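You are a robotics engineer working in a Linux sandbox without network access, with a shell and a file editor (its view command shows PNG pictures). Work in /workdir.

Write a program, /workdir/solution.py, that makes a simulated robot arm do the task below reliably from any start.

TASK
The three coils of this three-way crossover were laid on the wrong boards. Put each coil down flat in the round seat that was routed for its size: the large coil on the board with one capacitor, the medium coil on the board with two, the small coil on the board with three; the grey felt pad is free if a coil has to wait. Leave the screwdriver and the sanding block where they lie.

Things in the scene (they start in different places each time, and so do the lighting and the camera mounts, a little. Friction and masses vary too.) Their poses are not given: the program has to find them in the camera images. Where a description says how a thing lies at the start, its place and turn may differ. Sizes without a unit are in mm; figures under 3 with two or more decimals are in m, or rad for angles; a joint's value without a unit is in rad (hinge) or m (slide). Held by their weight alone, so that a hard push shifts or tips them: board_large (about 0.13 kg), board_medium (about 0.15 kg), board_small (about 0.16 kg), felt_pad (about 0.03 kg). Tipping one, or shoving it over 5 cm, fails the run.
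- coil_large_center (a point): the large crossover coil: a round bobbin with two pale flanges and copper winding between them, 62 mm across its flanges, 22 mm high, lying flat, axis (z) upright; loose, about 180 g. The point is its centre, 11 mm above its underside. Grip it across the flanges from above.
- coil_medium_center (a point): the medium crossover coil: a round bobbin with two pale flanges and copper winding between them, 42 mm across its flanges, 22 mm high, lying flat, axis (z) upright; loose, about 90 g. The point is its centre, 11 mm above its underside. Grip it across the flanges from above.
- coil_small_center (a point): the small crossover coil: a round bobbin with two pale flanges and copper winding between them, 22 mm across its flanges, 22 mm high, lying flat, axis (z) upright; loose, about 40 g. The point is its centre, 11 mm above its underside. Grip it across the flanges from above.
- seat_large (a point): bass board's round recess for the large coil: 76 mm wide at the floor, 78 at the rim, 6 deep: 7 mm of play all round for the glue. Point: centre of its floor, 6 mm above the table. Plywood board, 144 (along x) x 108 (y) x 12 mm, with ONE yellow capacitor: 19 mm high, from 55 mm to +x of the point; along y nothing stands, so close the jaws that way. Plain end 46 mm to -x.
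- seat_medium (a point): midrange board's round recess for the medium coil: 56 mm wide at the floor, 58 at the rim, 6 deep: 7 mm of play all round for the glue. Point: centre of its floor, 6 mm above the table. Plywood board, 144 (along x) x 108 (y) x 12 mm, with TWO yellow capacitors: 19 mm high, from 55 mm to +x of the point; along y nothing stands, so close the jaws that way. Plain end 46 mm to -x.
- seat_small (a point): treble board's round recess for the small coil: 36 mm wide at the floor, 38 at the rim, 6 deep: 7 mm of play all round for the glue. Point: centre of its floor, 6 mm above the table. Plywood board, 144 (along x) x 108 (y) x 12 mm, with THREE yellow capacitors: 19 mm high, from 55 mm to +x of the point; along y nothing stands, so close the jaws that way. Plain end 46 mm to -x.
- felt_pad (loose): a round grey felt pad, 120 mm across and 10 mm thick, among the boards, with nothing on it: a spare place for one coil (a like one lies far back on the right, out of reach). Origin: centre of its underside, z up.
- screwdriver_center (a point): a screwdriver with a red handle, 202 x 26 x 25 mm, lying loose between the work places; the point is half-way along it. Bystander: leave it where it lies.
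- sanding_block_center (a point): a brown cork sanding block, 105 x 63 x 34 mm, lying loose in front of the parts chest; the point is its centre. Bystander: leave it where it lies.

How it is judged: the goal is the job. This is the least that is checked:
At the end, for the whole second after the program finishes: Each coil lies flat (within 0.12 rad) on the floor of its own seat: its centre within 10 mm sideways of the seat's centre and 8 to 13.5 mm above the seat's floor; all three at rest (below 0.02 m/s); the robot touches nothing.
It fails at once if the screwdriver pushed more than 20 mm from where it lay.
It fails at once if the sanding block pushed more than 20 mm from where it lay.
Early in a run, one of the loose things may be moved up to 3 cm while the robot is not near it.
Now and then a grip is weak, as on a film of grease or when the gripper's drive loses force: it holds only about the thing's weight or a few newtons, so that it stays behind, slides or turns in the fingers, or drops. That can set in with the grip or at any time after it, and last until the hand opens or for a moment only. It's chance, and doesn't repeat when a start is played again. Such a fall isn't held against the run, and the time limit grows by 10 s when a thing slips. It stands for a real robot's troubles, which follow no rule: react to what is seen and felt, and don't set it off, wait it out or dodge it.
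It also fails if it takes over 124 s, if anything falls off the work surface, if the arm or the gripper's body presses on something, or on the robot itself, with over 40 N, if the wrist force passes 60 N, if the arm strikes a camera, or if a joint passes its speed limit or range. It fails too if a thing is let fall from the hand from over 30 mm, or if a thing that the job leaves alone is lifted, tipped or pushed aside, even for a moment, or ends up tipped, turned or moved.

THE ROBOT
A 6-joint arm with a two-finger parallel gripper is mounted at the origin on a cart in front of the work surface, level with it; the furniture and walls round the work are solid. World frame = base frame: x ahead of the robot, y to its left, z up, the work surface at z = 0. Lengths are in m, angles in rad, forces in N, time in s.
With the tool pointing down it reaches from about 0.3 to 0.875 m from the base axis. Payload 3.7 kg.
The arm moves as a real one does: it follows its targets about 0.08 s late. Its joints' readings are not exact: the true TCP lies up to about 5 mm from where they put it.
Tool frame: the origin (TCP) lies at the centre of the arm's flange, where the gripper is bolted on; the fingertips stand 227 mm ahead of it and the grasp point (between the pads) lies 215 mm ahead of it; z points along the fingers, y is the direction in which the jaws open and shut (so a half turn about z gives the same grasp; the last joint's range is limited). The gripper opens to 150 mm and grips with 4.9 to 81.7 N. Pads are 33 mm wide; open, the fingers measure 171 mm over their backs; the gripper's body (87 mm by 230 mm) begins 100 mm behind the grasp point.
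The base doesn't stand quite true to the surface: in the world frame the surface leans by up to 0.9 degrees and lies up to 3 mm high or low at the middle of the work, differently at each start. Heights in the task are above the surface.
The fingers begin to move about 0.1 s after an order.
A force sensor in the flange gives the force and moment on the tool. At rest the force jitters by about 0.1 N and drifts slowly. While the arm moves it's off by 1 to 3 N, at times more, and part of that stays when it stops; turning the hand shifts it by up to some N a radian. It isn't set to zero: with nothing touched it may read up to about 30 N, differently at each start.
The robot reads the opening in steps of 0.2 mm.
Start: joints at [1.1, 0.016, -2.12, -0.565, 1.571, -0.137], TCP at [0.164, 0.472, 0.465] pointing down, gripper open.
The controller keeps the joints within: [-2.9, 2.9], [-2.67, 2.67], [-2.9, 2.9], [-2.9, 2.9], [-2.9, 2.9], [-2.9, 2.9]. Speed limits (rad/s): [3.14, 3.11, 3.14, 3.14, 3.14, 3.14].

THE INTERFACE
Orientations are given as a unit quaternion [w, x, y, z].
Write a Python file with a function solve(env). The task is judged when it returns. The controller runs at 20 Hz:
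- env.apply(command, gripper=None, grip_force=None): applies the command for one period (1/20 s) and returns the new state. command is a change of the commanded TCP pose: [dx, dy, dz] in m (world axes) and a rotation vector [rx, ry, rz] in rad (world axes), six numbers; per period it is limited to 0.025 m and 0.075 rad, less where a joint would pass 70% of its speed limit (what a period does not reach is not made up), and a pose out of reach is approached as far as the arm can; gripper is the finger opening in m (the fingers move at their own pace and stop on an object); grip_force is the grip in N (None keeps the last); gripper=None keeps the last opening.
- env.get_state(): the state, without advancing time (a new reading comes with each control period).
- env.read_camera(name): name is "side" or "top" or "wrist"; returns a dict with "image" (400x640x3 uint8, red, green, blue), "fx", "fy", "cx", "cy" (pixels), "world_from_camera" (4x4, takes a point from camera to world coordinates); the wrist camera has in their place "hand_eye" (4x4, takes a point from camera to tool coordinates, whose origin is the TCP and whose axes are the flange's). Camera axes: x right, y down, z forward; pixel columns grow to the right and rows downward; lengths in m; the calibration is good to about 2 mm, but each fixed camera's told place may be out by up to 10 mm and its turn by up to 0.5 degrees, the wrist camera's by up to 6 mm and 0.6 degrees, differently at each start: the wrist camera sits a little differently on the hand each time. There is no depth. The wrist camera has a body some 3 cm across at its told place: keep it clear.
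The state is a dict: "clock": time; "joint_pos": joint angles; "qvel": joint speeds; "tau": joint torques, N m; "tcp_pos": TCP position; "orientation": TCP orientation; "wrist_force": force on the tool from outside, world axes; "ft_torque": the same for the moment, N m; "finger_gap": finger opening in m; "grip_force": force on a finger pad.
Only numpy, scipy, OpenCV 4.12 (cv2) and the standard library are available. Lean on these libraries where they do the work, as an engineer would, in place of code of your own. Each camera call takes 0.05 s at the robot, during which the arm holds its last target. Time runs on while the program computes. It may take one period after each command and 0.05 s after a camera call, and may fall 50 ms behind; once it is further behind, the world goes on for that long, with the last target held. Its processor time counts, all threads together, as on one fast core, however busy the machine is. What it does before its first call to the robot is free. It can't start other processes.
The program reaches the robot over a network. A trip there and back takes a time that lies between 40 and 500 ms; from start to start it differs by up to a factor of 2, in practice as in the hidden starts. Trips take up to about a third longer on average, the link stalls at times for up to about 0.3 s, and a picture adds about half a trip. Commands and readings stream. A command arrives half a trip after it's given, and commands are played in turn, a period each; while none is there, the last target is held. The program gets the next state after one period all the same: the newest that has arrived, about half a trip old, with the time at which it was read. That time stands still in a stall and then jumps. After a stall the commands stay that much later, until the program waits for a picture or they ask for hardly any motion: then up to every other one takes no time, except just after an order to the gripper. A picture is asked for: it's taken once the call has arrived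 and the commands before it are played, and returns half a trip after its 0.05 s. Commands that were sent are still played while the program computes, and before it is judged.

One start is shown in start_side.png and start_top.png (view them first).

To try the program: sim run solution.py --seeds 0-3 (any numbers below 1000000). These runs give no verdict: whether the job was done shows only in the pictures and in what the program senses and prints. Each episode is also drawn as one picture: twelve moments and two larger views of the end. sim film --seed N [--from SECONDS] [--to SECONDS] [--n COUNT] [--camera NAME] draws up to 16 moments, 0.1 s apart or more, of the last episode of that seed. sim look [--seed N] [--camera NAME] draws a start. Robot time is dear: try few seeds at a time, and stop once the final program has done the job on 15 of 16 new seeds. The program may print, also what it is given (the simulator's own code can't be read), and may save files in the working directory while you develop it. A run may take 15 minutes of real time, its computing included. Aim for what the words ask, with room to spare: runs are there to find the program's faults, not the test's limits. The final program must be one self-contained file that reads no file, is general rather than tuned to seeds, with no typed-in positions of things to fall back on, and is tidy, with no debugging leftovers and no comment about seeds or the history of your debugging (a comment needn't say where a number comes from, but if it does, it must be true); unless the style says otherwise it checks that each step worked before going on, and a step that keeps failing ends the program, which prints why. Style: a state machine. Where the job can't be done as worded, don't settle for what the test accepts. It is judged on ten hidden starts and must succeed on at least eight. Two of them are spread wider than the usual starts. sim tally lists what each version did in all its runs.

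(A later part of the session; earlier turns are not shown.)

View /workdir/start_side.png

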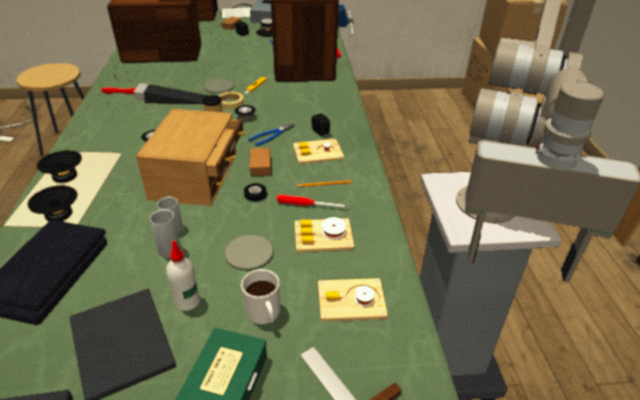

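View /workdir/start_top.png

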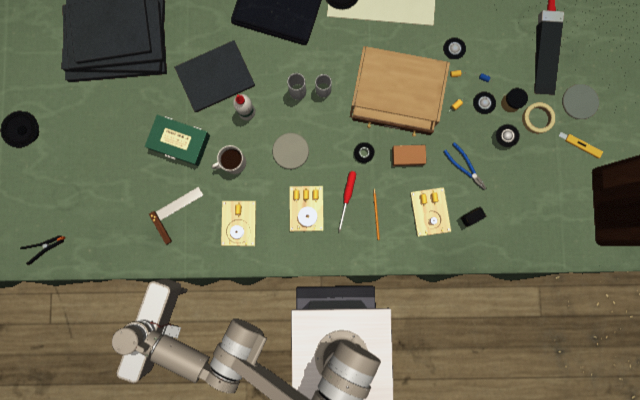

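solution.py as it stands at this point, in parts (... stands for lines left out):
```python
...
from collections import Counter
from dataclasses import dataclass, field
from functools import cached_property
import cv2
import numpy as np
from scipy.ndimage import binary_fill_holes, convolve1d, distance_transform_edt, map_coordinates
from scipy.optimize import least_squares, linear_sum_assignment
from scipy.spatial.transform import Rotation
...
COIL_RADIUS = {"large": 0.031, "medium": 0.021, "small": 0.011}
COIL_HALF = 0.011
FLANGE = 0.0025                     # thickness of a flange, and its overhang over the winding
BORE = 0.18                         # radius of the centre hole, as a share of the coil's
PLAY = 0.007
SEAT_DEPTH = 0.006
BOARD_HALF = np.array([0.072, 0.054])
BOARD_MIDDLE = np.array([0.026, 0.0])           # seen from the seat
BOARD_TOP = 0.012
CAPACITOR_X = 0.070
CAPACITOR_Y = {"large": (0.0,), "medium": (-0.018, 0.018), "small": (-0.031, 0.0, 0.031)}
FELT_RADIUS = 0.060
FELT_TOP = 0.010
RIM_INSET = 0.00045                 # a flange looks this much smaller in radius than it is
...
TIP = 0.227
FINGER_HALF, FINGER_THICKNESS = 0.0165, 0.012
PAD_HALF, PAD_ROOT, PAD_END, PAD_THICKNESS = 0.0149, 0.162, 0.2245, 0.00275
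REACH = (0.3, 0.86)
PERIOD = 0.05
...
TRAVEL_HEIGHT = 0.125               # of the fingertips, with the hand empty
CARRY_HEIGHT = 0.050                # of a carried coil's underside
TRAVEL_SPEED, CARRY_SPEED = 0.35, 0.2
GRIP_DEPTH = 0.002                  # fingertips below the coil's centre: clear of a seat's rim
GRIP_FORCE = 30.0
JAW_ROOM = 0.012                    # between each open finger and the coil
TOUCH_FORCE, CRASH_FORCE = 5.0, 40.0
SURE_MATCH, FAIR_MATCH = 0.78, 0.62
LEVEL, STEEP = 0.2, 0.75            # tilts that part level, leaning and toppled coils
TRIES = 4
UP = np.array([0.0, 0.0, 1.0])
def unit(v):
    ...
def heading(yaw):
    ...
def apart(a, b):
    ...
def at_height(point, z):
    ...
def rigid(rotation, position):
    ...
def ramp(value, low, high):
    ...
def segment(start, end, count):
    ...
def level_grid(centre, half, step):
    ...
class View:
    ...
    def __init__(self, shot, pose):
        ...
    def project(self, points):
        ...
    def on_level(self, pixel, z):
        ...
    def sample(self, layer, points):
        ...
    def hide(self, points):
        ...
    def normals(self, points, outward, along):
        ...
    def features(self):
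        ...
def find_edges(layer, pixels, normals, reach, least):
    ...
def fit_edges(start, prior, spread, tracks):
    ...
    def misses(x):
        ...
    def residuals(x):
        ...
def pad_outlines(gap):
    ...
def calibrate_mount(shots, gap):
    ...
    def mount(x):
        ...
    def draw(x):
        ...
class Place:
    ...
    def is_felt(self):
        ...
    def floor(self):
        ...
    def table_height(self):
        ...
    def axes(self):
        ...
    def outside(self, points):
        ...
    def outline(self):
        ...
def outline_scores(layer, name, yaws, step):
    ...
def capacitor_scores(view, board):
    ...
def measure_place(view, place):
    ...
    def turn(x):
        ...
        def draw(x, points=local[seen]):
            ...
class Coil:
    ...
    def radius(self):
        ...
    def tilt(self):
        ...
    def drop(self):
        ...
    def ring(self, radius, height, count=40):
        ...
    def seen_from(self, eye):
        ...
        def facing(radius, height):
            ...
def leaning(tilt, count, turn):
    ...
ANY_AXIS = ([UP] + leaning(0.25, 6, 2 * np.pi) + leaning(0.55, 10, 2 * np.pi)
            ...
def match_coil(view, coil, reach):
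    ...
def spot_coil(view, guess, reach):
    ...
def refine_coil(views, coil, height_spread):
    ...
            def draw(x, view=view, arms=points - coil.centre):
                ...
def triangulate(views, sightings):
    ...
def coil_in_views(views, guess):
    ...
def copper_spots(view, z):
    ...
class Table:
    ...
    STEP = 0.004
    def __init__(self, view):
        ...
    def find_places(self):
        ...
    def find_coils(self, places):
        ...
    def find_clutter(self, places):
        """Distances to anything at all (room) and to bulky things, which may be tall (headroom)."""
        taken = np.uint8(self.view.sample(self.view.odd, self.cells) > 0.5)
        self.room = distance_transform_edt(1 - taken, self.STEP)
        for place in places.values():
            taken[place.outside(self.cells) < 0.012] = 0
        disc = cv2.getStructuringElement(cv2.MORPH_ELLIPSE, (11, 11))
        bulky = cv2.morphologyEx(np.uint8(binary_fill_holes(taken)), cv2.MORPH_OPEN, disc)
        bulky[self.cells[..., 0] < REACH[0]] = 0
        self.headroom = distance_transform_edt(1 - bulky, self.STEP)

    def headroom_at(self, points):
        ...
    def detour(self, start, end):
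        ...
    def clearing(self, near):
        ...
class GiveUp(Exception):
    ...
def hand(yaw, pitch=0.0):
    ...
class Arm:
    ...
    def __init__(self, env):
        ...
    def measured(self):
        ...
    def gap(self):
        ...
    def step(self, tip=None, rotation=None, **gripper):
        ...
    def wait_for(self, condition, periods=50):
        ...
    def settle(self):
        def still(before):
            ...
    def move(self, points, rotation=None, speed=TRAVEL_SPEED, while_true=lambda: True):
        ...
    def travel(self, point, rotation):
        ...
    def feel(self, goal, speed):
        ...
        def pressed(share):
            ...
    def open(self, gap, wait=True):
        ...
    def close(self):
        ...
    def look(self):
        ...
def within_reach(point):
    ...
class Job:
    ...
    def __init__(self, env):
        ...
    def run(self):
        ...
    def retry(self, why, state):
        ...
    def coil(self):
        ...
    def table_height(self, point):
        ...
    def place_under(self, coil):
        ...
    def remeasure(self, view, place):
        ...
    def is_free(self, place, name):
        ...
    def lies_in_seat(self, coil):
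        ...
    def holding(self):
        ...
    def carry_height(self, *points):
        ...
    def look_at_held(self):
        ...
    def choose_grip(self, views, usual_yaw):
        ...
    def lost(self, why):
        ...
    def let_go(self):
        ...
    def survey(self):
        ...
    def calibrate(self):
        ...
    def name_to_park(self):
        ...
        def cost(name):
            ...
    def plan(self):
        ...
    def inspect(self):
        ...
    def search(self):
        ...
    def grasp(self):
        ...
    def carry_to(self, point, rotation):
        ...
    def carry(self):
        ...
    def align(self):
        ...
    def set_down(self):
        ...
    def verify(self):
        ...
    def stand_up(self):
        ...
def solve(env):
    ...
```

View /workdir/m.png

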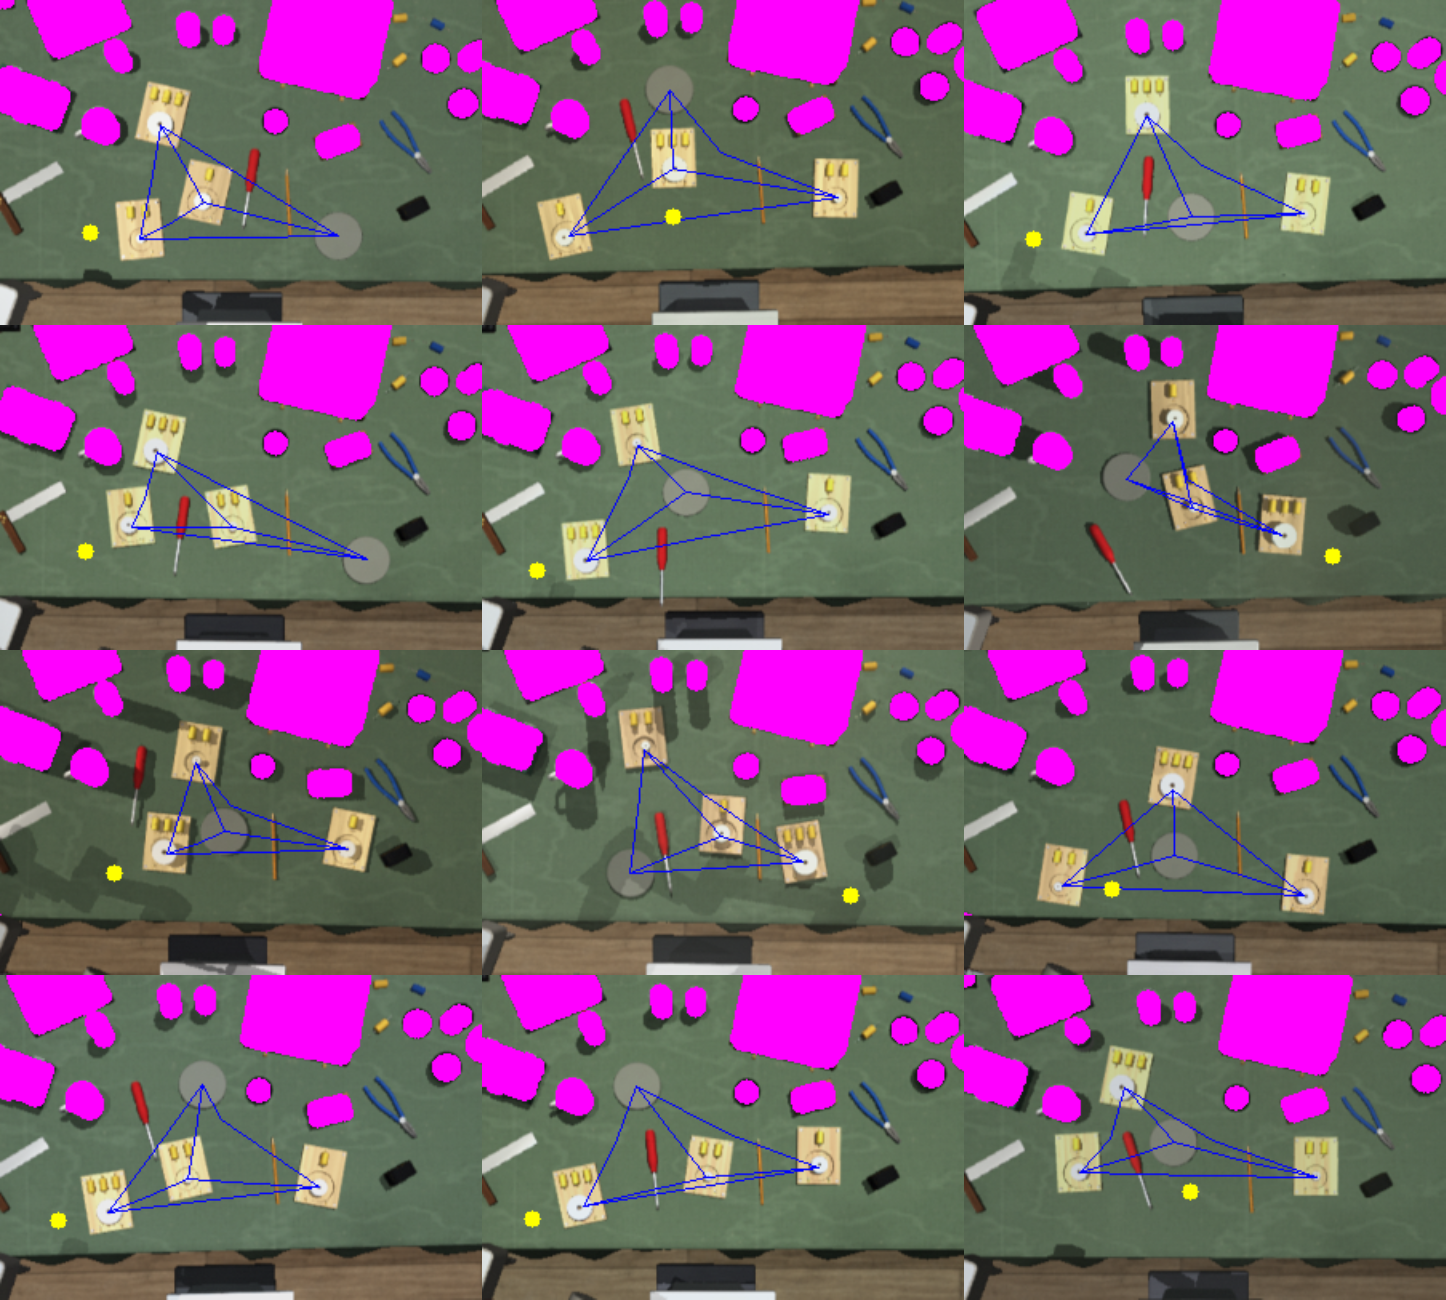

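```bash
cd /workdir; sed -i 's/MORPH_ELLIPSE, (11, 11)/MORPH_ELLIPSE, (9, 9)/' solution.py; cat solution.py hook.py > dev.py; sim run dev.py --seeds 0
```

```text
seed 0: ran (57.61 s, 1.2 s of it while the program computed)
  peaks (forces smoothed over 0.04 s; joint_speed as a share of its limit): {'wrist_N': 26.81, 'joint_speed': 0.35}
  printed:
      0.00 survey None gap 149.9 grip 0.0 
      0.00 calibrate None gap 149.9 grip 0.0 
      2.73     calibrate_mount [ 1.4 -2.8  2.4]
      2.73 plan None gap 149.9 grip 0.0 
      2.73 inspect large gap 149.9 grip 0.0 
      3.93     spot_coil 0.78 large [636.9 203.2  23. ] ax [  0.   0. 100.]
      4.99     measure_place small [639.5 202.9  14.1] yaw -0.21
      4.99     spot_coil 0.80 large [636.1 204.6  23. ] ax [  0.   0. 100.]
      4.99     spot_coil 0.80 large [636.6 202.6  23. ] ax [  0.   0. 100.]
      4.99     refine_coil large [637.8 202.5  26.4] ax [ 1.2 -3.9 99.9] rel [-1.7 -0.4  7.3]
      4.99 grasp large gap 86.0 grip 0.0 [-0.21, 0.0]
      7.71     feel False meas-goal [ 0.3 -0.1  0.4] F [ 0.  -0.1 -0.5]
      9.06 carry large gap 61.2 grip 30.0 
     12.26 align large gap 61.2 grip 30.0 
     12.44     spot_coil 0.82 large [ 372.8 -243.    63.5] ax [ 1.8 -3.6 99.9]
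     12.44     refine_coil large [ 372.5 -243.6   63.4] ax [  2.3  -0.7 100. ] rel [ 0.5  0.4 42.4]
     12.44     measure_place felt [ 368.  -241.8    6.3] yaw -0.00
     12.44 set_down large gap 61.2 grip 30.0 
     14.66     feel True meas-goal [ 2.3 -1.5 12.7] F [-4.8  4.4 29. ]
     15.06 verify large gap 84.8 grip 0.0 
     16.17     measure_place felt [ 367.6 -241.4    4.8] yaw -0.00
     16.17     spot_coil 0.87 large [ 366.1 -242.2   15.8] ax [  0.   0. 100.]
     16.17     refine_coil large [ 367.9 -241.4   19. ] ax [  1.8  -1.1 100. ] rel [0.3 0.  3.2]
     16.17 plan large gap 86.0 grip 0.0 
     16.17 inspect small gap 86.0 grip 0.0 
     18.41     spot_coil 0.88 small [355.3 246.6  23. ] ax [  0.   0. 100.]
     19.62     measure_place medium [352.2 248.6  14.5] yaw 0.11
     19.62     spot_coil 0.88 small [355.3 246.6  23. ] ax [  0.   0. 100.]
     19.62     spot_coil 0.88 small [357.2 247.7  23. ] ax [  0.   0. 100.]
     19.62     refine_coil small [354.7 248.2  20.5] ax [11.9 -7.6 99. ] rel [ 2.5 -0.3  1. ]
     19.62 grasp small gap 46.0 grip 0.0 [0.11, 0.0]
     21.93     feel False meas-goal [0.4 0.1 0.9] F [-0.3  0.9  1. ]
     23.38 carry small gap 21.1 grip 30.0 
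     25.57 align small gap 21.1 grip 30.0 
     25.77     spot_coil 0.88 small [639.5 203.9  62.8] ax [  8.9 -10.9  99. ]
     25.77     refine_coil small [639.8 204.   62.7] ax [ 5.3 -9.  99.5] rel [ 0.3  1.  43.6]
     25.77     measure_place small [639.4 203.3  13.6] yaw -0.21
     25.77 set_down small gap 21.1 grip 30.0 
     28.42     feel True meas-goal [1.8 0.3 3.1] F [-3.   0.  15.2]
     29.02 verify small gap 44.2 grip 0.0 
     30.50     measure_place small [639.  203.4  13.7] yaw -0.21
     30.50     spot_coil 0.88 small [640.  202.9  18.7] ax [  0.   0. 100.]
     30.50     refine_coil small [638.8 203.9  18.6] ax [14.3 -3.  98.9] rel [-0.2  0.4 -0. ]
     30.50 plan small gap 46.0 grip 0.0 
     30.50 inspect medium gap 46.0 grip 0.0 
     32.33     spot_coil 0.86 medium [448.8  95.8  23. ] ax [  0.   0. 100.]
     33.38     measure_place large [446.9  95.6  13.2] yaw -0.21
     33.38     spot_coil 0.88 medium [448.8  95.8  23. ] ax [  0.   0. 100.]
     33.38     spot_coil 0.83 medium [449.9  96.5  23. ] ax [  0.   0. 100.]
     33.38     refine_coil medium [448.3  97.3  17.7] ax [ 3.  -7.6 99.7] rel [ 1.4  1.6 -0.5]
     33.38 grasp medium gap 66.0 grip 0.0 [-0.21, 0.0]
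     35.69     feel False meas-goal [0.4 0.  0.9] F [ 0.  -0.1 -0.2]
     37.14 carry medium gap 41.2 grip 30.0 
     38.59 align medium gap 41.2 grip 30.0 
     38.74     spot_coil 0.85 medium [352.8 248.8  63.1] ax [ 5.1 -6.3 99.7]
     38.74     refine_coil medium [352.5 248.9  62.9] ax [  2.3  -0.3 100. ] rel [ 0.3  0.3 43.4]
     38.74     measure_place medium [352.6 248.3  14.3] yaw 0.11
     38.74 set_down medium gap 41.2 grip 30.0 
     40.90     feel True meas-goal [1.9 0.7 1.9] F [-3.2 -1.4 16.3]
     41.30 verify medium gap 64.8 grip 0.0 
     42.42     measure_place medium [352.1 248.6  14.5] yaw 0.11
     42.42     spot_coil 0.86 medium [352.4 248.8  19.5] ax [  0.   0. 100.]
     42.42     refine_coil medium [353.3 248.7  19.8] ax [ 4.1  0.2 99.9] rel [1.2 0.1 0.3]
     42.42 plan medium gap 66.0 grip 0.0 
     42.42 inspect large gap 66.0 grip 0.0 
     44.62     spot_coil 0.89 large [ 366.7 -240.4   19. ] ax [  1.8  -1.1 100. ]
     45.83     measure_place felt [ 367.6 -241.4    4.9] yaw -0.00
     45.83     spot_coil 0.91 large [ 366.7 -240.4   19. ] ax [  1.8  -1.1 100. ]
     45.83     spot_coil 0.87 large [ 368.7 -241.3   19. ] ax [  1.8  -1.1 100. ]
     45.83     refine_coil large [ 367.4 -241.2   17.7] ax [  1.4  -0.7 100. ] rel [-0.3  0.2  1.8]
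     45.83 grasp large gap 86.0 grip 0.0 [0.0, 0.0]
     48.28     feel False meas-goal [0.3 0.2 0.8] F [-0.5  0.1 -0. ]
     49.73 carry large gap 61.4 grip 30.0 
     52.13 align large gap 61.4 grip 30.0 
     52.29     spot_coil 0.80 large [446.2  97.1  62. ] ax [ 12.4 -21.4  96.9]
     52.29     refine_coil large [447.   95.5  63.3] ax [ 2.7 -2.2 99.9] rel [ 0.1 -0.1 45.1]
     52.29     measure_place large [446.8  95.7  12.6] yaw -0.21
     52.29 set_down large gap 61.4 grip 30.0 
     54.67     feel True meas-goal [ 2.4 -0.1  2.6] F [-4.2 -0.5 23.1]
     55.08 verify large gap 84.8 grip 0.0 
     56.19     measure_place large [446.6  95.7  12.9] yaw -0.21
     56.19     spot_coil 0.82 large [447.4  97.   17.9] ax [  0.   0. 100.]
     56.19     refine_coil large [447.6  96.2  18.4] ax [ 3.1 -1.6 99.9] rel [1.  0.5 0.5]
     56.19 plan large gap 86.0 grip 0.0 
    tag 24759
    All three coils lie in their seats.
seed 0 drawn, picture: /workdir/pics/film_4_0.png
1 run
```

View /workdir/pics/film_4_0.png

```bash
cd /workdir; cat > show.py <<'E'
import pickle,sys,cv2,numpy as np
np.set_printoptions(precision=1,suppress=True,linewidth=200,threshold=100000)
D=pickle.load(open(f'd/r{sys.argv[1]}.pkl','rb'))
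T=[]
for r in D['rec']:
    im=r['shot']['image'][...,::-1].copy()
    cs,_=cv2.findContours((r['visible']<.5).astype('u1'),0,1);cv2.drawContours(im,cs,-1,(255,0,255))
    im=im[40:330,130:510].copy();cv2.putText(im,'%.1f'%r['state']['clock'],(5,20),0,.6,(0,0,255),2);T.append(im)
T+=[T[0]*0]*(-len(T)%5)
cv2.imwrite('m.png',np.vstack([np.hstack(T[i:i+5]) for i in range(0,len(T),5)]))
tr=D['tr']
for a,b in zip(sys.argv[2::2],sys.argv[3::2]):
    x=tr[(tr[:,0]>=float(a))&(tr[:,0]<=float(b))].copy();x[:,[1,2,3,4,9,10,11]]*=1e3
    for r in x: print('%.2f'%r[0],r[1:])
E
python3 show.py 24759 12.4 15.1 52.9 55.1 5.9 8.4
```

View /workdir/m.png

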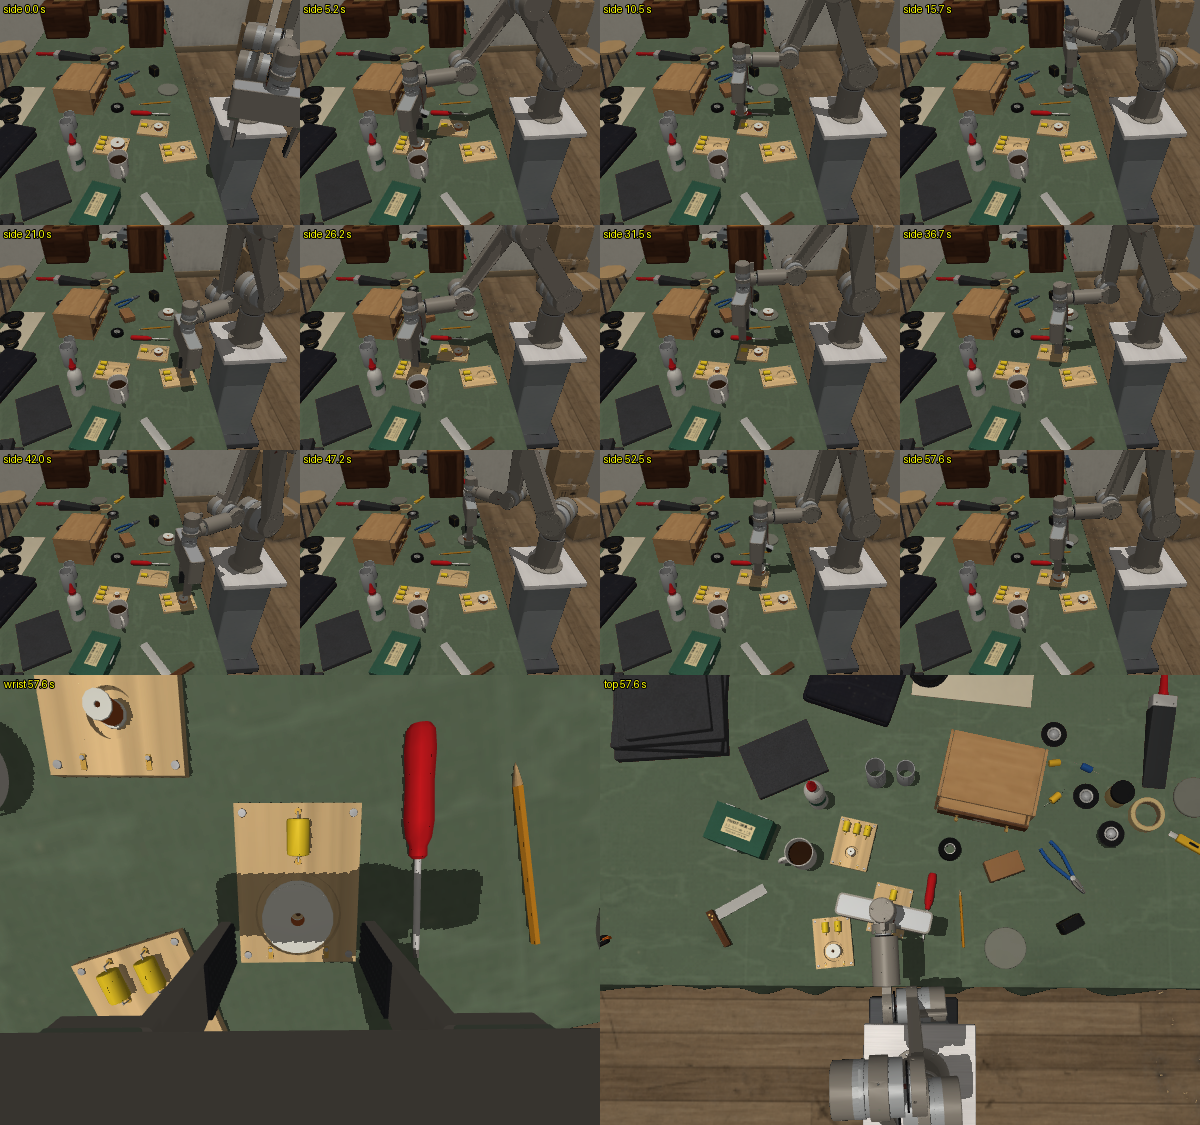

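```text
12.56 [ 372.4 -243.9   61.9   61.2   30.     5.8    1.2   -9.6  372.  -244.    61. ]
12.61 [ 372.5 -243.8   61.9   61.2   30.     5.9    1.1   -9.5  371.8 -243.9   60.5]
12.66 [ 372.5 -243.8   61.9   61.2   30.     6.2    1.3   -9.3  371.5 -243.7   59.3]
12.71 [ 372.6 -243.9   62.    61.2   30.     5.9    1.2   -9.4  370.9 -243.4   57.1]
12.76 [ 373.  -244.3   61.9   61.2   30.     6.     1.2   -8.8  370.2 -243.1   53.7]
12.81 [ 373.3 -244.5   61.2   61.2   30.     6.6    1.5   -8.8  369.4 -242.6   49.4]
12.86 [ 373.  -244.3   59.2   61.2   30.     6.1    0.2   -8.6  368.7 -242.3   44.8]
12.91 [ 372.3 -243.7   55.9   61.2   30.     6.     0.2   -8.8  368.2 -242.    40.4]
12.96 [ 371.4 -243.    51.5   61.2   30.     6.4    0.    -8.3  367.9 -241.8   37. ]
13.01 [ 370.4 -242.2   46.6   61.2   30.     6.6    0.    -8.9  367.8 -241.8   34.7]
13.05 [ 369.5 -241.6   42.5   61.2   30.     6.2    0.3   -9.4  367.7 -241.8   33.4]
13.11 [ 368.6 -240.9   37.5   61.2   30.     5.8    1.1  -10.1  367.7 -241.8   32.9]
13.16 [ 368.1 -240.6   34.5   61.2   30.     6.1    0.7  -10.   367.7 -241.8   32.8]
13.21 [ 367.9 -240.6   33.    61.2   30.     5.9    0.3   -9.9  367.7 -241.8   32.8]
13.26 [ 368.1 -240.8   32.7   61.2   30.     5.8    0.3  -10.   367.7 -241.8   32.8]
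13.31 [ 368.3 -241.2   32.9   61.2   30.     5.9   -0.1   -9.4  367.7 -241.8   32.8]
13.36 [ 368.4 -241.4   33.1   61.2   30.     5.3    0.3   -9.4  367.7 -241.8   32. ]
13.41 [ 368.4 -241.5   33.2   61.2   30.     5.1    0.2   -9.5  367.7 -241.8   31.3]
13.46 [ 368.6 -241.7   33.4   61.2   30.     4.9    0.7   -9.4  367.7 -241.8   30.5]
13.51 [ 368.9 -242.    33.6   61.2   30.     5.2    0.7   -8.9  367.7 -241.8   29.8]
13.56 [ 368.9 -242.2   33.2   61.2   30.     5.2    0.5   -9.1  367.7 -241.8   29.8]
13.61 [ 368.8 -242.1   32.3   61.2   30.     5.8    0.5   -9.2  367.7 -241.8   29.5]
13.66 [ 368.5 -241.9   31.2   61.2   30.     5.8   -0.1   -9.8  367.7 -241.8   28.8]
13.71 [ 368.3 -241.7   30.5   61.2   30.     5.8    0.1   -9.7  367.7 -241.8   28. ]
13.76 [ 368.3 -241.7   30.2   61.2   30.     6.1    0.3   -9.6  367.7 -241.8   27.3]
13.81 [ 368.4 -241.8   29.8   61.2   30.     5.8    0.3   -9.1  367.7 -241.8   26.6]
13.86 [ 368.4 -241.8   29.1   61.2   30.     5.7    0.4   -9.   367.7 -241.8   26.1]
13.91 [ 368.3 -241.8   28.2   61.2   30.     5.6    0.7   -8.8  367.7 -241.8   25.4]
13.96 [ 368.2 -241.6   27.3   61.2   30.     4.6    0.8   -8.8  367.7 -241.8   24.7]
14.01 [ 368.1 -241.6   26.6   61.2   30.     5.4    1.    -9.   367.7 -241.8   23.9]
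14.06 [ 368.2 -241.6   26.    61.2   30.     5.5    1.3   -9.1  367.7 -241.8   23.2]
14.11 [ 368.2 -241.7   25.3   61.2   30.     5.6    0.9   -8.9  367.7 -241.8   22.4]
14.16 [ 368.2 -241.7   24.6   61.2   30.     5.7    1.    -9.1  367.7 -241.8   21.7]
14.21 [ 368.2 -241.6   23.8   61.2   30.     5.8    0.7   -9.   367.7 -241.8   21. ]
14.26 [ 368.2 -241.6   23.    61.2   30.     5.5    0.7   -9.3  367.7 -241.8   20.2]
14.31 [ 368.2 -241.6   22.3   61.2   30.     5.6    0.7   -9.1  367.7 -241.8   19.5]
14.36 [ 368.2 -241.6   21.5   61.2   30.     5.7    0.5   -9.4  367.7 -241.8   18.7]
14.41 [ 368.2 -241.6   20.8   61.2   30.     6.     0.3   -9.1  367.7 -241.8   18. ]
14.46 [ 368.2 -241.6   20.1   61.2   30.     5.9    0.    -9.3  367.7 -241.8   17.2]
14.51 [ 368.5 -241.9   19.6   61.2   30.1    3.8    2.5    4.6  367.7 -241.8   16.5]
14.56 [ 369.1 -242.4   19.6   61.2   30.1    2.5    2.9    9.   367.7 -241.8   16.5]
14.61 [ 369.6 -242.9   19.5   61.2   30.1    2.1    3.6   15.5  367.7 -241.8   16.5]
14.66 [ 370.  -243.2   19.5   61.2   30.2    1.1    4.3   19.5  367.7 -241.8   19.5]
14.71 [ 370.2 -243.3   19.5   61.2   30.2    1.6    4.4   19.2  367.7 -241.8   19.5]
14.76 [ 370.  -243.2   19.7   61.2   30.     9.2   -2.2    1.6  367.7 -241.8   19.5]
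14.81 [ 369.  -242.4   19.8   61.2   30.     6.2    0.8   -7.3  367.7 -241.8   19.5]
14.86 [ 368.5 -242.    20.    62.5    0.     5.7    0.2   -7.3  367.7 -241.8   19.5]
14.91 [ 368.5 -242.    20.2   68.5    0.     6.2    0.2   -7.   367.7 -241.8   19.5]
14.96 [ 368.4 -241.9   20.1   76.3    0.     6.     0.6   -7.1  367.7 -241.8   19.5]
15.01 [ 368.3 -241.8   20.    82.5    0.     5.8    0.4   -7.1  367.7 -241.8   19.5]
15.06 [ 368.2 -241.7   19.9   84.8    0.     6.     0.6   -7.1  367.7 -241.8   19.5]
52.92 [448.6  95.6  57.5  61.4  30.    6.3  -1.   -8.5 446.8  95.7  43.1]
52.97 [448.8  95.7  55.   61.4  30.    5.9  -0.2  -8.3 446.8  95.7  38.1]
53.02 [448.5  95.7  49.9  61.4  30.    6.   -0.5  -8.8 446.8  95.7  33.6]
53.08 [448.2  95.7  44.7  61.4  30.    5.5  -0.   -8.7 446.8  95.7  30.2]
53.12 [447.7  95.7  39.2  61.4  30.    5.8  -0.1  -9.1 446.8  95.7  28. ]
53.17 [447.1  95.7  34.1  61.4  30.    6.6  -0.8  -9.  446.8  95.7  26.7]
53.23 [446.6  95.6  30.   61.4  30.    6.8  -0.7  -9.9 446.8  95.7  26.2]
53.27 [446.3  95.6  27.3  61.4  30.    6.3  -0.8  -9.7 446.8  95.7  26.1]
53.33 [446.3  95.6  26.   61.4  30.    6.1  -0.3  -9.7 446.8  95.7  26.1]
53.38 [446.6  95.6  25.8  61.4  30.    5.9  -0.  -10.  446.8  95.7  26.1]
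53.42 [447.   95.7  26.1  61.4  30.    5.8   0.1  -9.2 446.8  95.7  26.1]
53.48 [447.2  95.7  26.2  61.4  30.    5.4   0.1  -9.  446.8  95.7  25.3]
53.52 [447.3  95.7  26.4  61.4  30.    5.8  -0.3  -8.9 446.8  95.7  24.6]
53.58 [447.5  95.7  26.6  61.4  30.    5.6  -0.2  -9.5 446.8  95.7  23.8]
53.62 [447.9  95.8  26.8  61.4  30.    5.8  -0.1  -9.2 446.8  95.7  23.1]
53.67 [448.1  95.8  26.4  61.4  30.    6.   -0.5  -9.4 446.8  95.7  23.1]
53.73 [447.9  95.8  25.6  61.4  30.    5.6  -0.7  -9.7 446.8  95.7  22.9]
53.77 [447.6  95.8  24.6  61.4  30.    5.3  -0.4  -9.4 446.8  95.7  22.2]
53.82 [447.3  95.8  24.   61.4  30.    5.3  -0.7  -9.5 446.8  95.7  21.4]
53.88 [447.3  95.8  23.6  61.4  30.    5.3  -0.7  -9.1 446.8  95.7  20.7]
53.92 [447.5  95.8  23.2  61.4  30.    6.1  -0.8  -8.8 446.8  95.7  20.1]
53.98 [447.5  95.8  22.5  61.4  30.    6.   -1.1  -9.3 446.8  95.7  19.7]
54.02 [447.4  95.8  21.6  61.4  30.    5.7  -0.5  -9.2 446.8  95.7  19. ]
54.08 [447.2  95.8  20.8  61.4  30.    6.   -0.4  -8.9 446.8  95.7  18.3]
54.12 [447.2  95.8  20.2  61.4  30.    6.3  -0.7  -8.5 446.8  95.7  17.5]
54.17 [447.2  95.8  19.7  61.4  30.    6.1  -0.3  -8.5 446.8  95.7  16.8]
54.23 [447.3  95.8  19.   61.4  30.    6.1  -0.5  -8.6 446.8  95.7  16.2]
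54.27 [447.3  95.8  18.2  61.4  30.    6.1  -0.5  -8.5 446.8  95.7  15.5]
54.33 [447.2  95.8  17.4  61.4  30.    5.6  -0.   -9.  446.8  95.7  14.8]
54.38 [447.2  95.8  16.7  61.4  30.    5.8   0.2  -9.2 446.8  95.7  14. ]
54.42 [447.2  95.8  16.   61.4  30.    6.3   0.4  -8.6 446.8  95.7  13.3]
54.48 [447.2  95.8  15.4  61.4  30.    5.8   0.3  -8.9 446.8  95.7  12.6]
54.52 [447.5  95.8  14.8  61.4  30.    2.9  -0.1   2.2 446.8  95.7  12.1]
54.58 [448.3  95.7  14.8  61.4  30.    2.9  -0.4   6.8 446.8  95.7  12.1]
54.62 [448.9  95.7  14.8  61.4  30.    1.9  -0.7  11.8 446.8  95.7  12.1]
54.67 [449.3  95.6  14.7  61.4  30.    1.6  -0.5  13.9 446.8  95.7  14.8]
54.72 [449.3  95.6  14.7  61.4  30.    1.6  -0.3  13.1 446.8  95.7  14.8]
54.77 [449.2  95.6  14.8  61.4  30.    8.8  -0.4   0.  446.8  95.7  14.8]
54.83 [448.1  95.6  14.9  61.4  30.    5.9  -0.4  -7.4 446.8  95.7  14.8]
54.88 [447.6  95.7  15.1  62.7   0.    5.8  -0.   -6.9 446.8  95.7  14.8]
54.92 [447.6  95.7  15.3  68.5   0.    5.8   0.3  -6.8 446.8  95.7  14.8]
54.98 [447.5  95.7  15.2  76.5   0.    5.3   0.2  -7.  446.8  95.7  14.8]
55.02 [447.3  95.7  15.1  82.7   0.    5.4  -0.1  -7.1 446.8  95.7  14.8]
55.08 [447.2  95.7  15.   84.8   0.    5.6  -0.   -7.4 446.8  95.7  14.8]
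5.91 [637.8 202.4  42.9  86.    0.    6.1  -0.2  -7.2 637.8 202.5  40.9]
5.96 [638.  202.5  43.   86.    0.    6.1  -0.4  -7.4 637.8 202.5  40. ]
6.01 [638.6 202.6  43.3  86.    0.    6.    0.1  -6.8 637.8 202.5  40. ]
6.06 [639.  202.7  43.   86.    0.    6.2   0.1  -6.9 637.8 202.5  40. ]
6.11 [638.9 202.7  42.1  86.    0.    6.    0.1  -7.3 637.8 202.5  40. ]
6.16 [638.6 202.6  41.3  86.    0.    5.9   0.1  -7.5 637.8 202.5  39.2]
6.21 [638.4 202.5  41.   86.    0.    6.2  -0.4  -7.4 637.8 202.5  38.4]
6.26 [638.5 202.6  40.8  86.    0.    6.2  -0.4  -7.2 637.8 202.5  38.1]
6.31 [638.6 202.6  40.5  86.    0.    6.   -0.2  -7.1 637.8 202.5  37.9]
6.36 [638.6 202.6  39.8  86.    0.    6.4  -0.2  -7.1 637.8 202.5  37.6]
6.41 [638.3 202.5  39.   86.    0.    6.4  -0.4  -7.1 637.8 202.5  36.9]
6.46 [638.2 202.5  38.5  86.    0.    6.1  -0.4  -7.1 637.8 202.5  36.1]
6.51 [638.3 202.5  38.2  86.    0.    5.7  -0.5  -6.7 637.8 202.5  35.6]
6.56 [638.4 202.5  37.7  86.    0.    5.7  -0.7  -6.9 637.8 202.5  35.3]
6.61 [638.3 202.5  37.   86.    0.    6.   -0.2  -7.  637.8 202.5  34.8]
6.66 [638.2 202.5  36.3  86.    0.    6.2   0.1  -6.8 637.8 202.5  34.1]
6.70 [638.2 202.5  35.8  86.    0.    6.3   0.1  -6.9 637.8 202.5  33.4]
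6.76 [638.2 202.5  35.3  86.    0.    5.7   0.   -6.8 637.8 202.5  32.9]
6.81 [638.3 202.5  34.8  86.    0.    5.8  -0.3  -7.1 637.8 202.5  32.4]
6.86 [638.3 202.5  34.1  86.    0.    5.6   0.   -7.1 637.8 202.5  31.9]
6.91 [638.2 202.5  33.5  86.    0.    5.4   0.3  -6.7 637.8 202.5  31.2]
6.96 [638.2 202.5  33.   86.    0.    5.5  -0.1  -6.8 637.8 202.5  30.6]
7.01 [638.2 202.5  32.5  86.    0.    5.6  -0.3  -6.9 637.8 202.5  30.1]
7.06 [638.2 202.5  31.9  86.    0.    5.6  -0.2  -7.  637.8 202.5  29.6]
7.11 [638.2 202.5  31.3  86.    0.    5.3   0.1  -6.9 637.8 202.5  29. ]
7.16 [638.2 202.5  30.7  86.    0.    5.8   0.1  -6.3 637.8 202.5  28.4]
7.21 [638.2 202.5  30.1  86.    0.    5.7   0.1  -6.9 637.8 202.5  27.8]
7.26 [638.2 202.5  29.6  86.    0.    5.9   0.   -7.2 637.8 202.5  27.2]
7.31 [638.2 202.5  29.   86.    0.    6.3  -0.4  -7.2 637.8 202.5  26.7]
7.36 [638.2 202.5  28.4  86.    0.    6.1  -0.5  -7.1 637.8 202.5  26.1]
7.41 [638.2 202.5  27.8  86.    0.    5.9  -0.5  -7.  637.8 202.5  25.5]
7.46 [638.2 202.5  27.3  86.    0.    6.1  -0.6  -7.1 637.8 202.5  24.9]
7.51 [638.2 202.5  26.7  86.    0.    6.3  -0.2  -7.2 637.8 202.5  24.4]
7.56 [638.2 202.5  26.2  86.    0.    6.6  -0.2  -7.  637.8 202.5  24.4]
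7.61 [638.2 202.5  25.6  86.    0.    6.6  -0.1  -7.2 637.8 202.5  24.4]
7.66 [638.2 202.5  25.   86.    0.    6.6  -0.   -7.3 637.8 202.5  24.4]
7.71 [638.1 202.5  24.8  86.    0.    6.5  -0.   -7.3 637.8 202.5  24.4]
7.76 [638.1 202.5  24.7  86.    0.    6.7   0.1  -7.2 637.8 202.5  24.4]
7.81 [638.1 202.5  24.8  86.    0.    6.8  -0.1  -7.4 637.8 202.5  24.4]
7.86 [638.1 202.5  24.8  86.    0.    6.6  -0.1  -7.2 637.8 202.5  24.4]
7.91 [638.1 202.5  24.8  84.8   0.    6.7  -0.1  -7.3 637.8 202.5  24.4]
7.96 [638.1 202.5  24.8  78.8   0.    6.7  -0.1  -7.2 637.8 202.5  24.4]
8.01 [638.1 202.5  24.8  71.    0.    6.7  -0.   -7.1 637.8 202.5  24.4]
8.06 [638.1 202.5  24.8  62.5   0.1   6.8   0.1  -7.4 637.8 202.5  24.4]
8.11 [638.1 202.4  24.8  61.2  30.    6.9   0.2  -7.6 637.8 202.5  24.4]
8.16 [638.1 202.4  24.8  61.2  30.    6.7   0.2  -7.4 637.8 202.5  24.4]
8.21 [638.1 202.4  24.8  61.2  30.    6.7   0.3  -7.3 637.8 202.5  24.4]
8.26 [638.1 202.4  24.8  61.2  30.    7.    0.3  -7.4 637.8 202.5  24.5]
8.31 [638.1 202.4  24.8  61.2  30.    6.6   0.2  -7.4 637.8 202.5  24.9]
8.36 [638.1 202.4  24.8  61.2  30.    6.7   0.1  -7.5 637.8 202.5  26.1]
```

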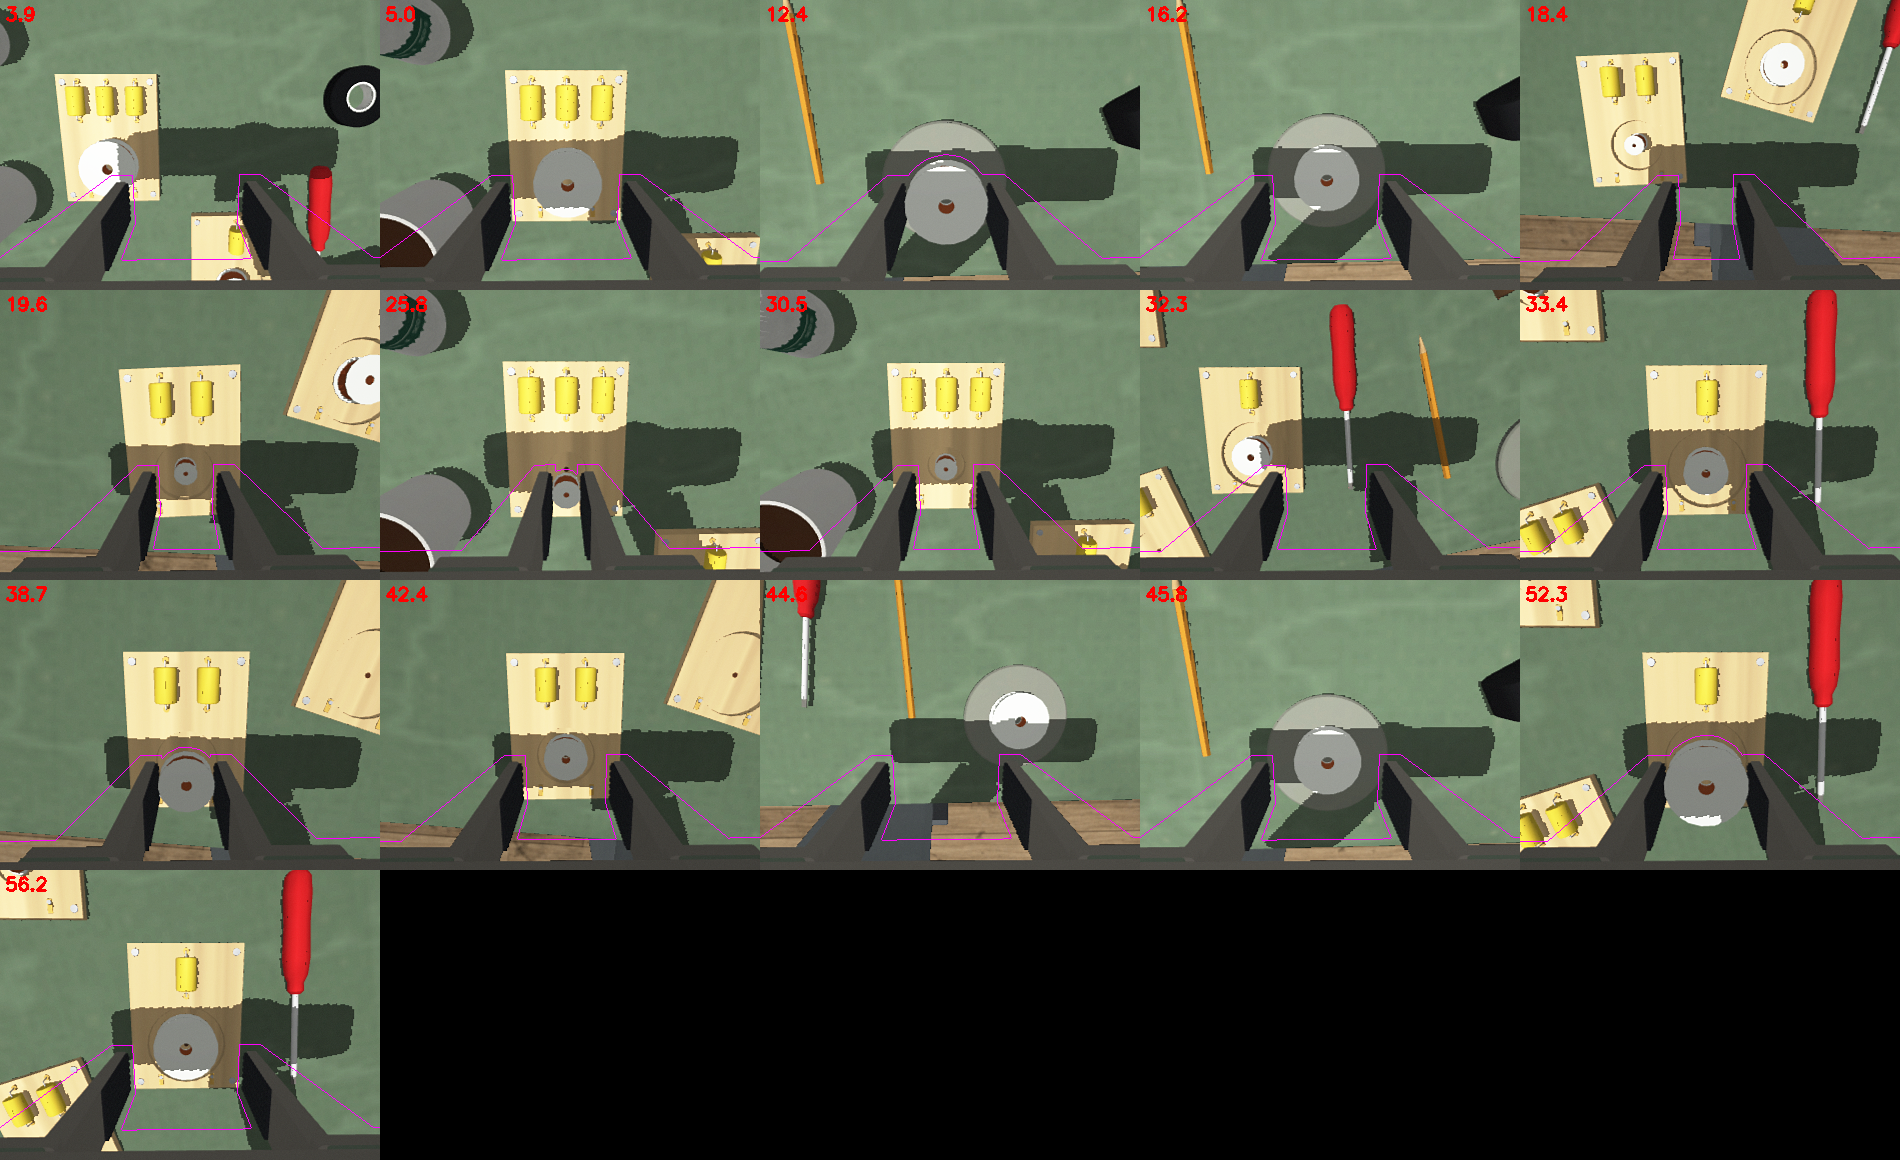

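```bash
cd /workdir; cat > t4.py <<'E'
from solution import *
import pickle
np.set_printoptions(precision=2,suppress=True)
D=pickle.load(open('d/r24759.pkl','rb'));T=[]
for i,n,c in ((4,'small',(354.7,248.2,19.5)),(5,'small',(354.7,248.2,19.5)),(6,'small',(639.8,204,62.7)),(7,'small',(639,203.5,18.7)),(8,'medium',(448.3,97.3,18.2)),(9,'medium',(448.3,97.3,18.2))):
    r=D['rec'][i];v=View(r['shot'],r['pose']);sc,k=match_coil(v,Coil(n,np.array(c)/1e3),.004);k2=refine_coil([v],k,.0005);print(k2.axis)
    row=[]
    for kk in (k,k2):
        u=np.round(v.project(k.centre))-26
        im=cv2.resize(cv2.warpAffine(r['shot']['image'][...,::-1].copy(),np.c_[np.eye(2),-u],(52,52)),None,fx=6,fy=6,interpolation=0)
        for q in (v.project(kk.seen_from(v.eye)[0][0])-u+.5)*6: cv2.circle(im,q.astype(int),1,(255,0,0),-1)
        row.append(im)
    T.append(np.vstack(row))
cv2.imwrite('m.png',np.hstack(T))
E
python3 t4.py
```

View /workdir/m.png

```text
[ 0.1  -0.1   0.99]
[0.15 0.   0.99]
[-0.02 -0.02  1.  ]
[ 0.14 -0.04  0.99]
[ 0.02 -0.06  1.  ]
[ 0.06 -0.02  1.  ]
```

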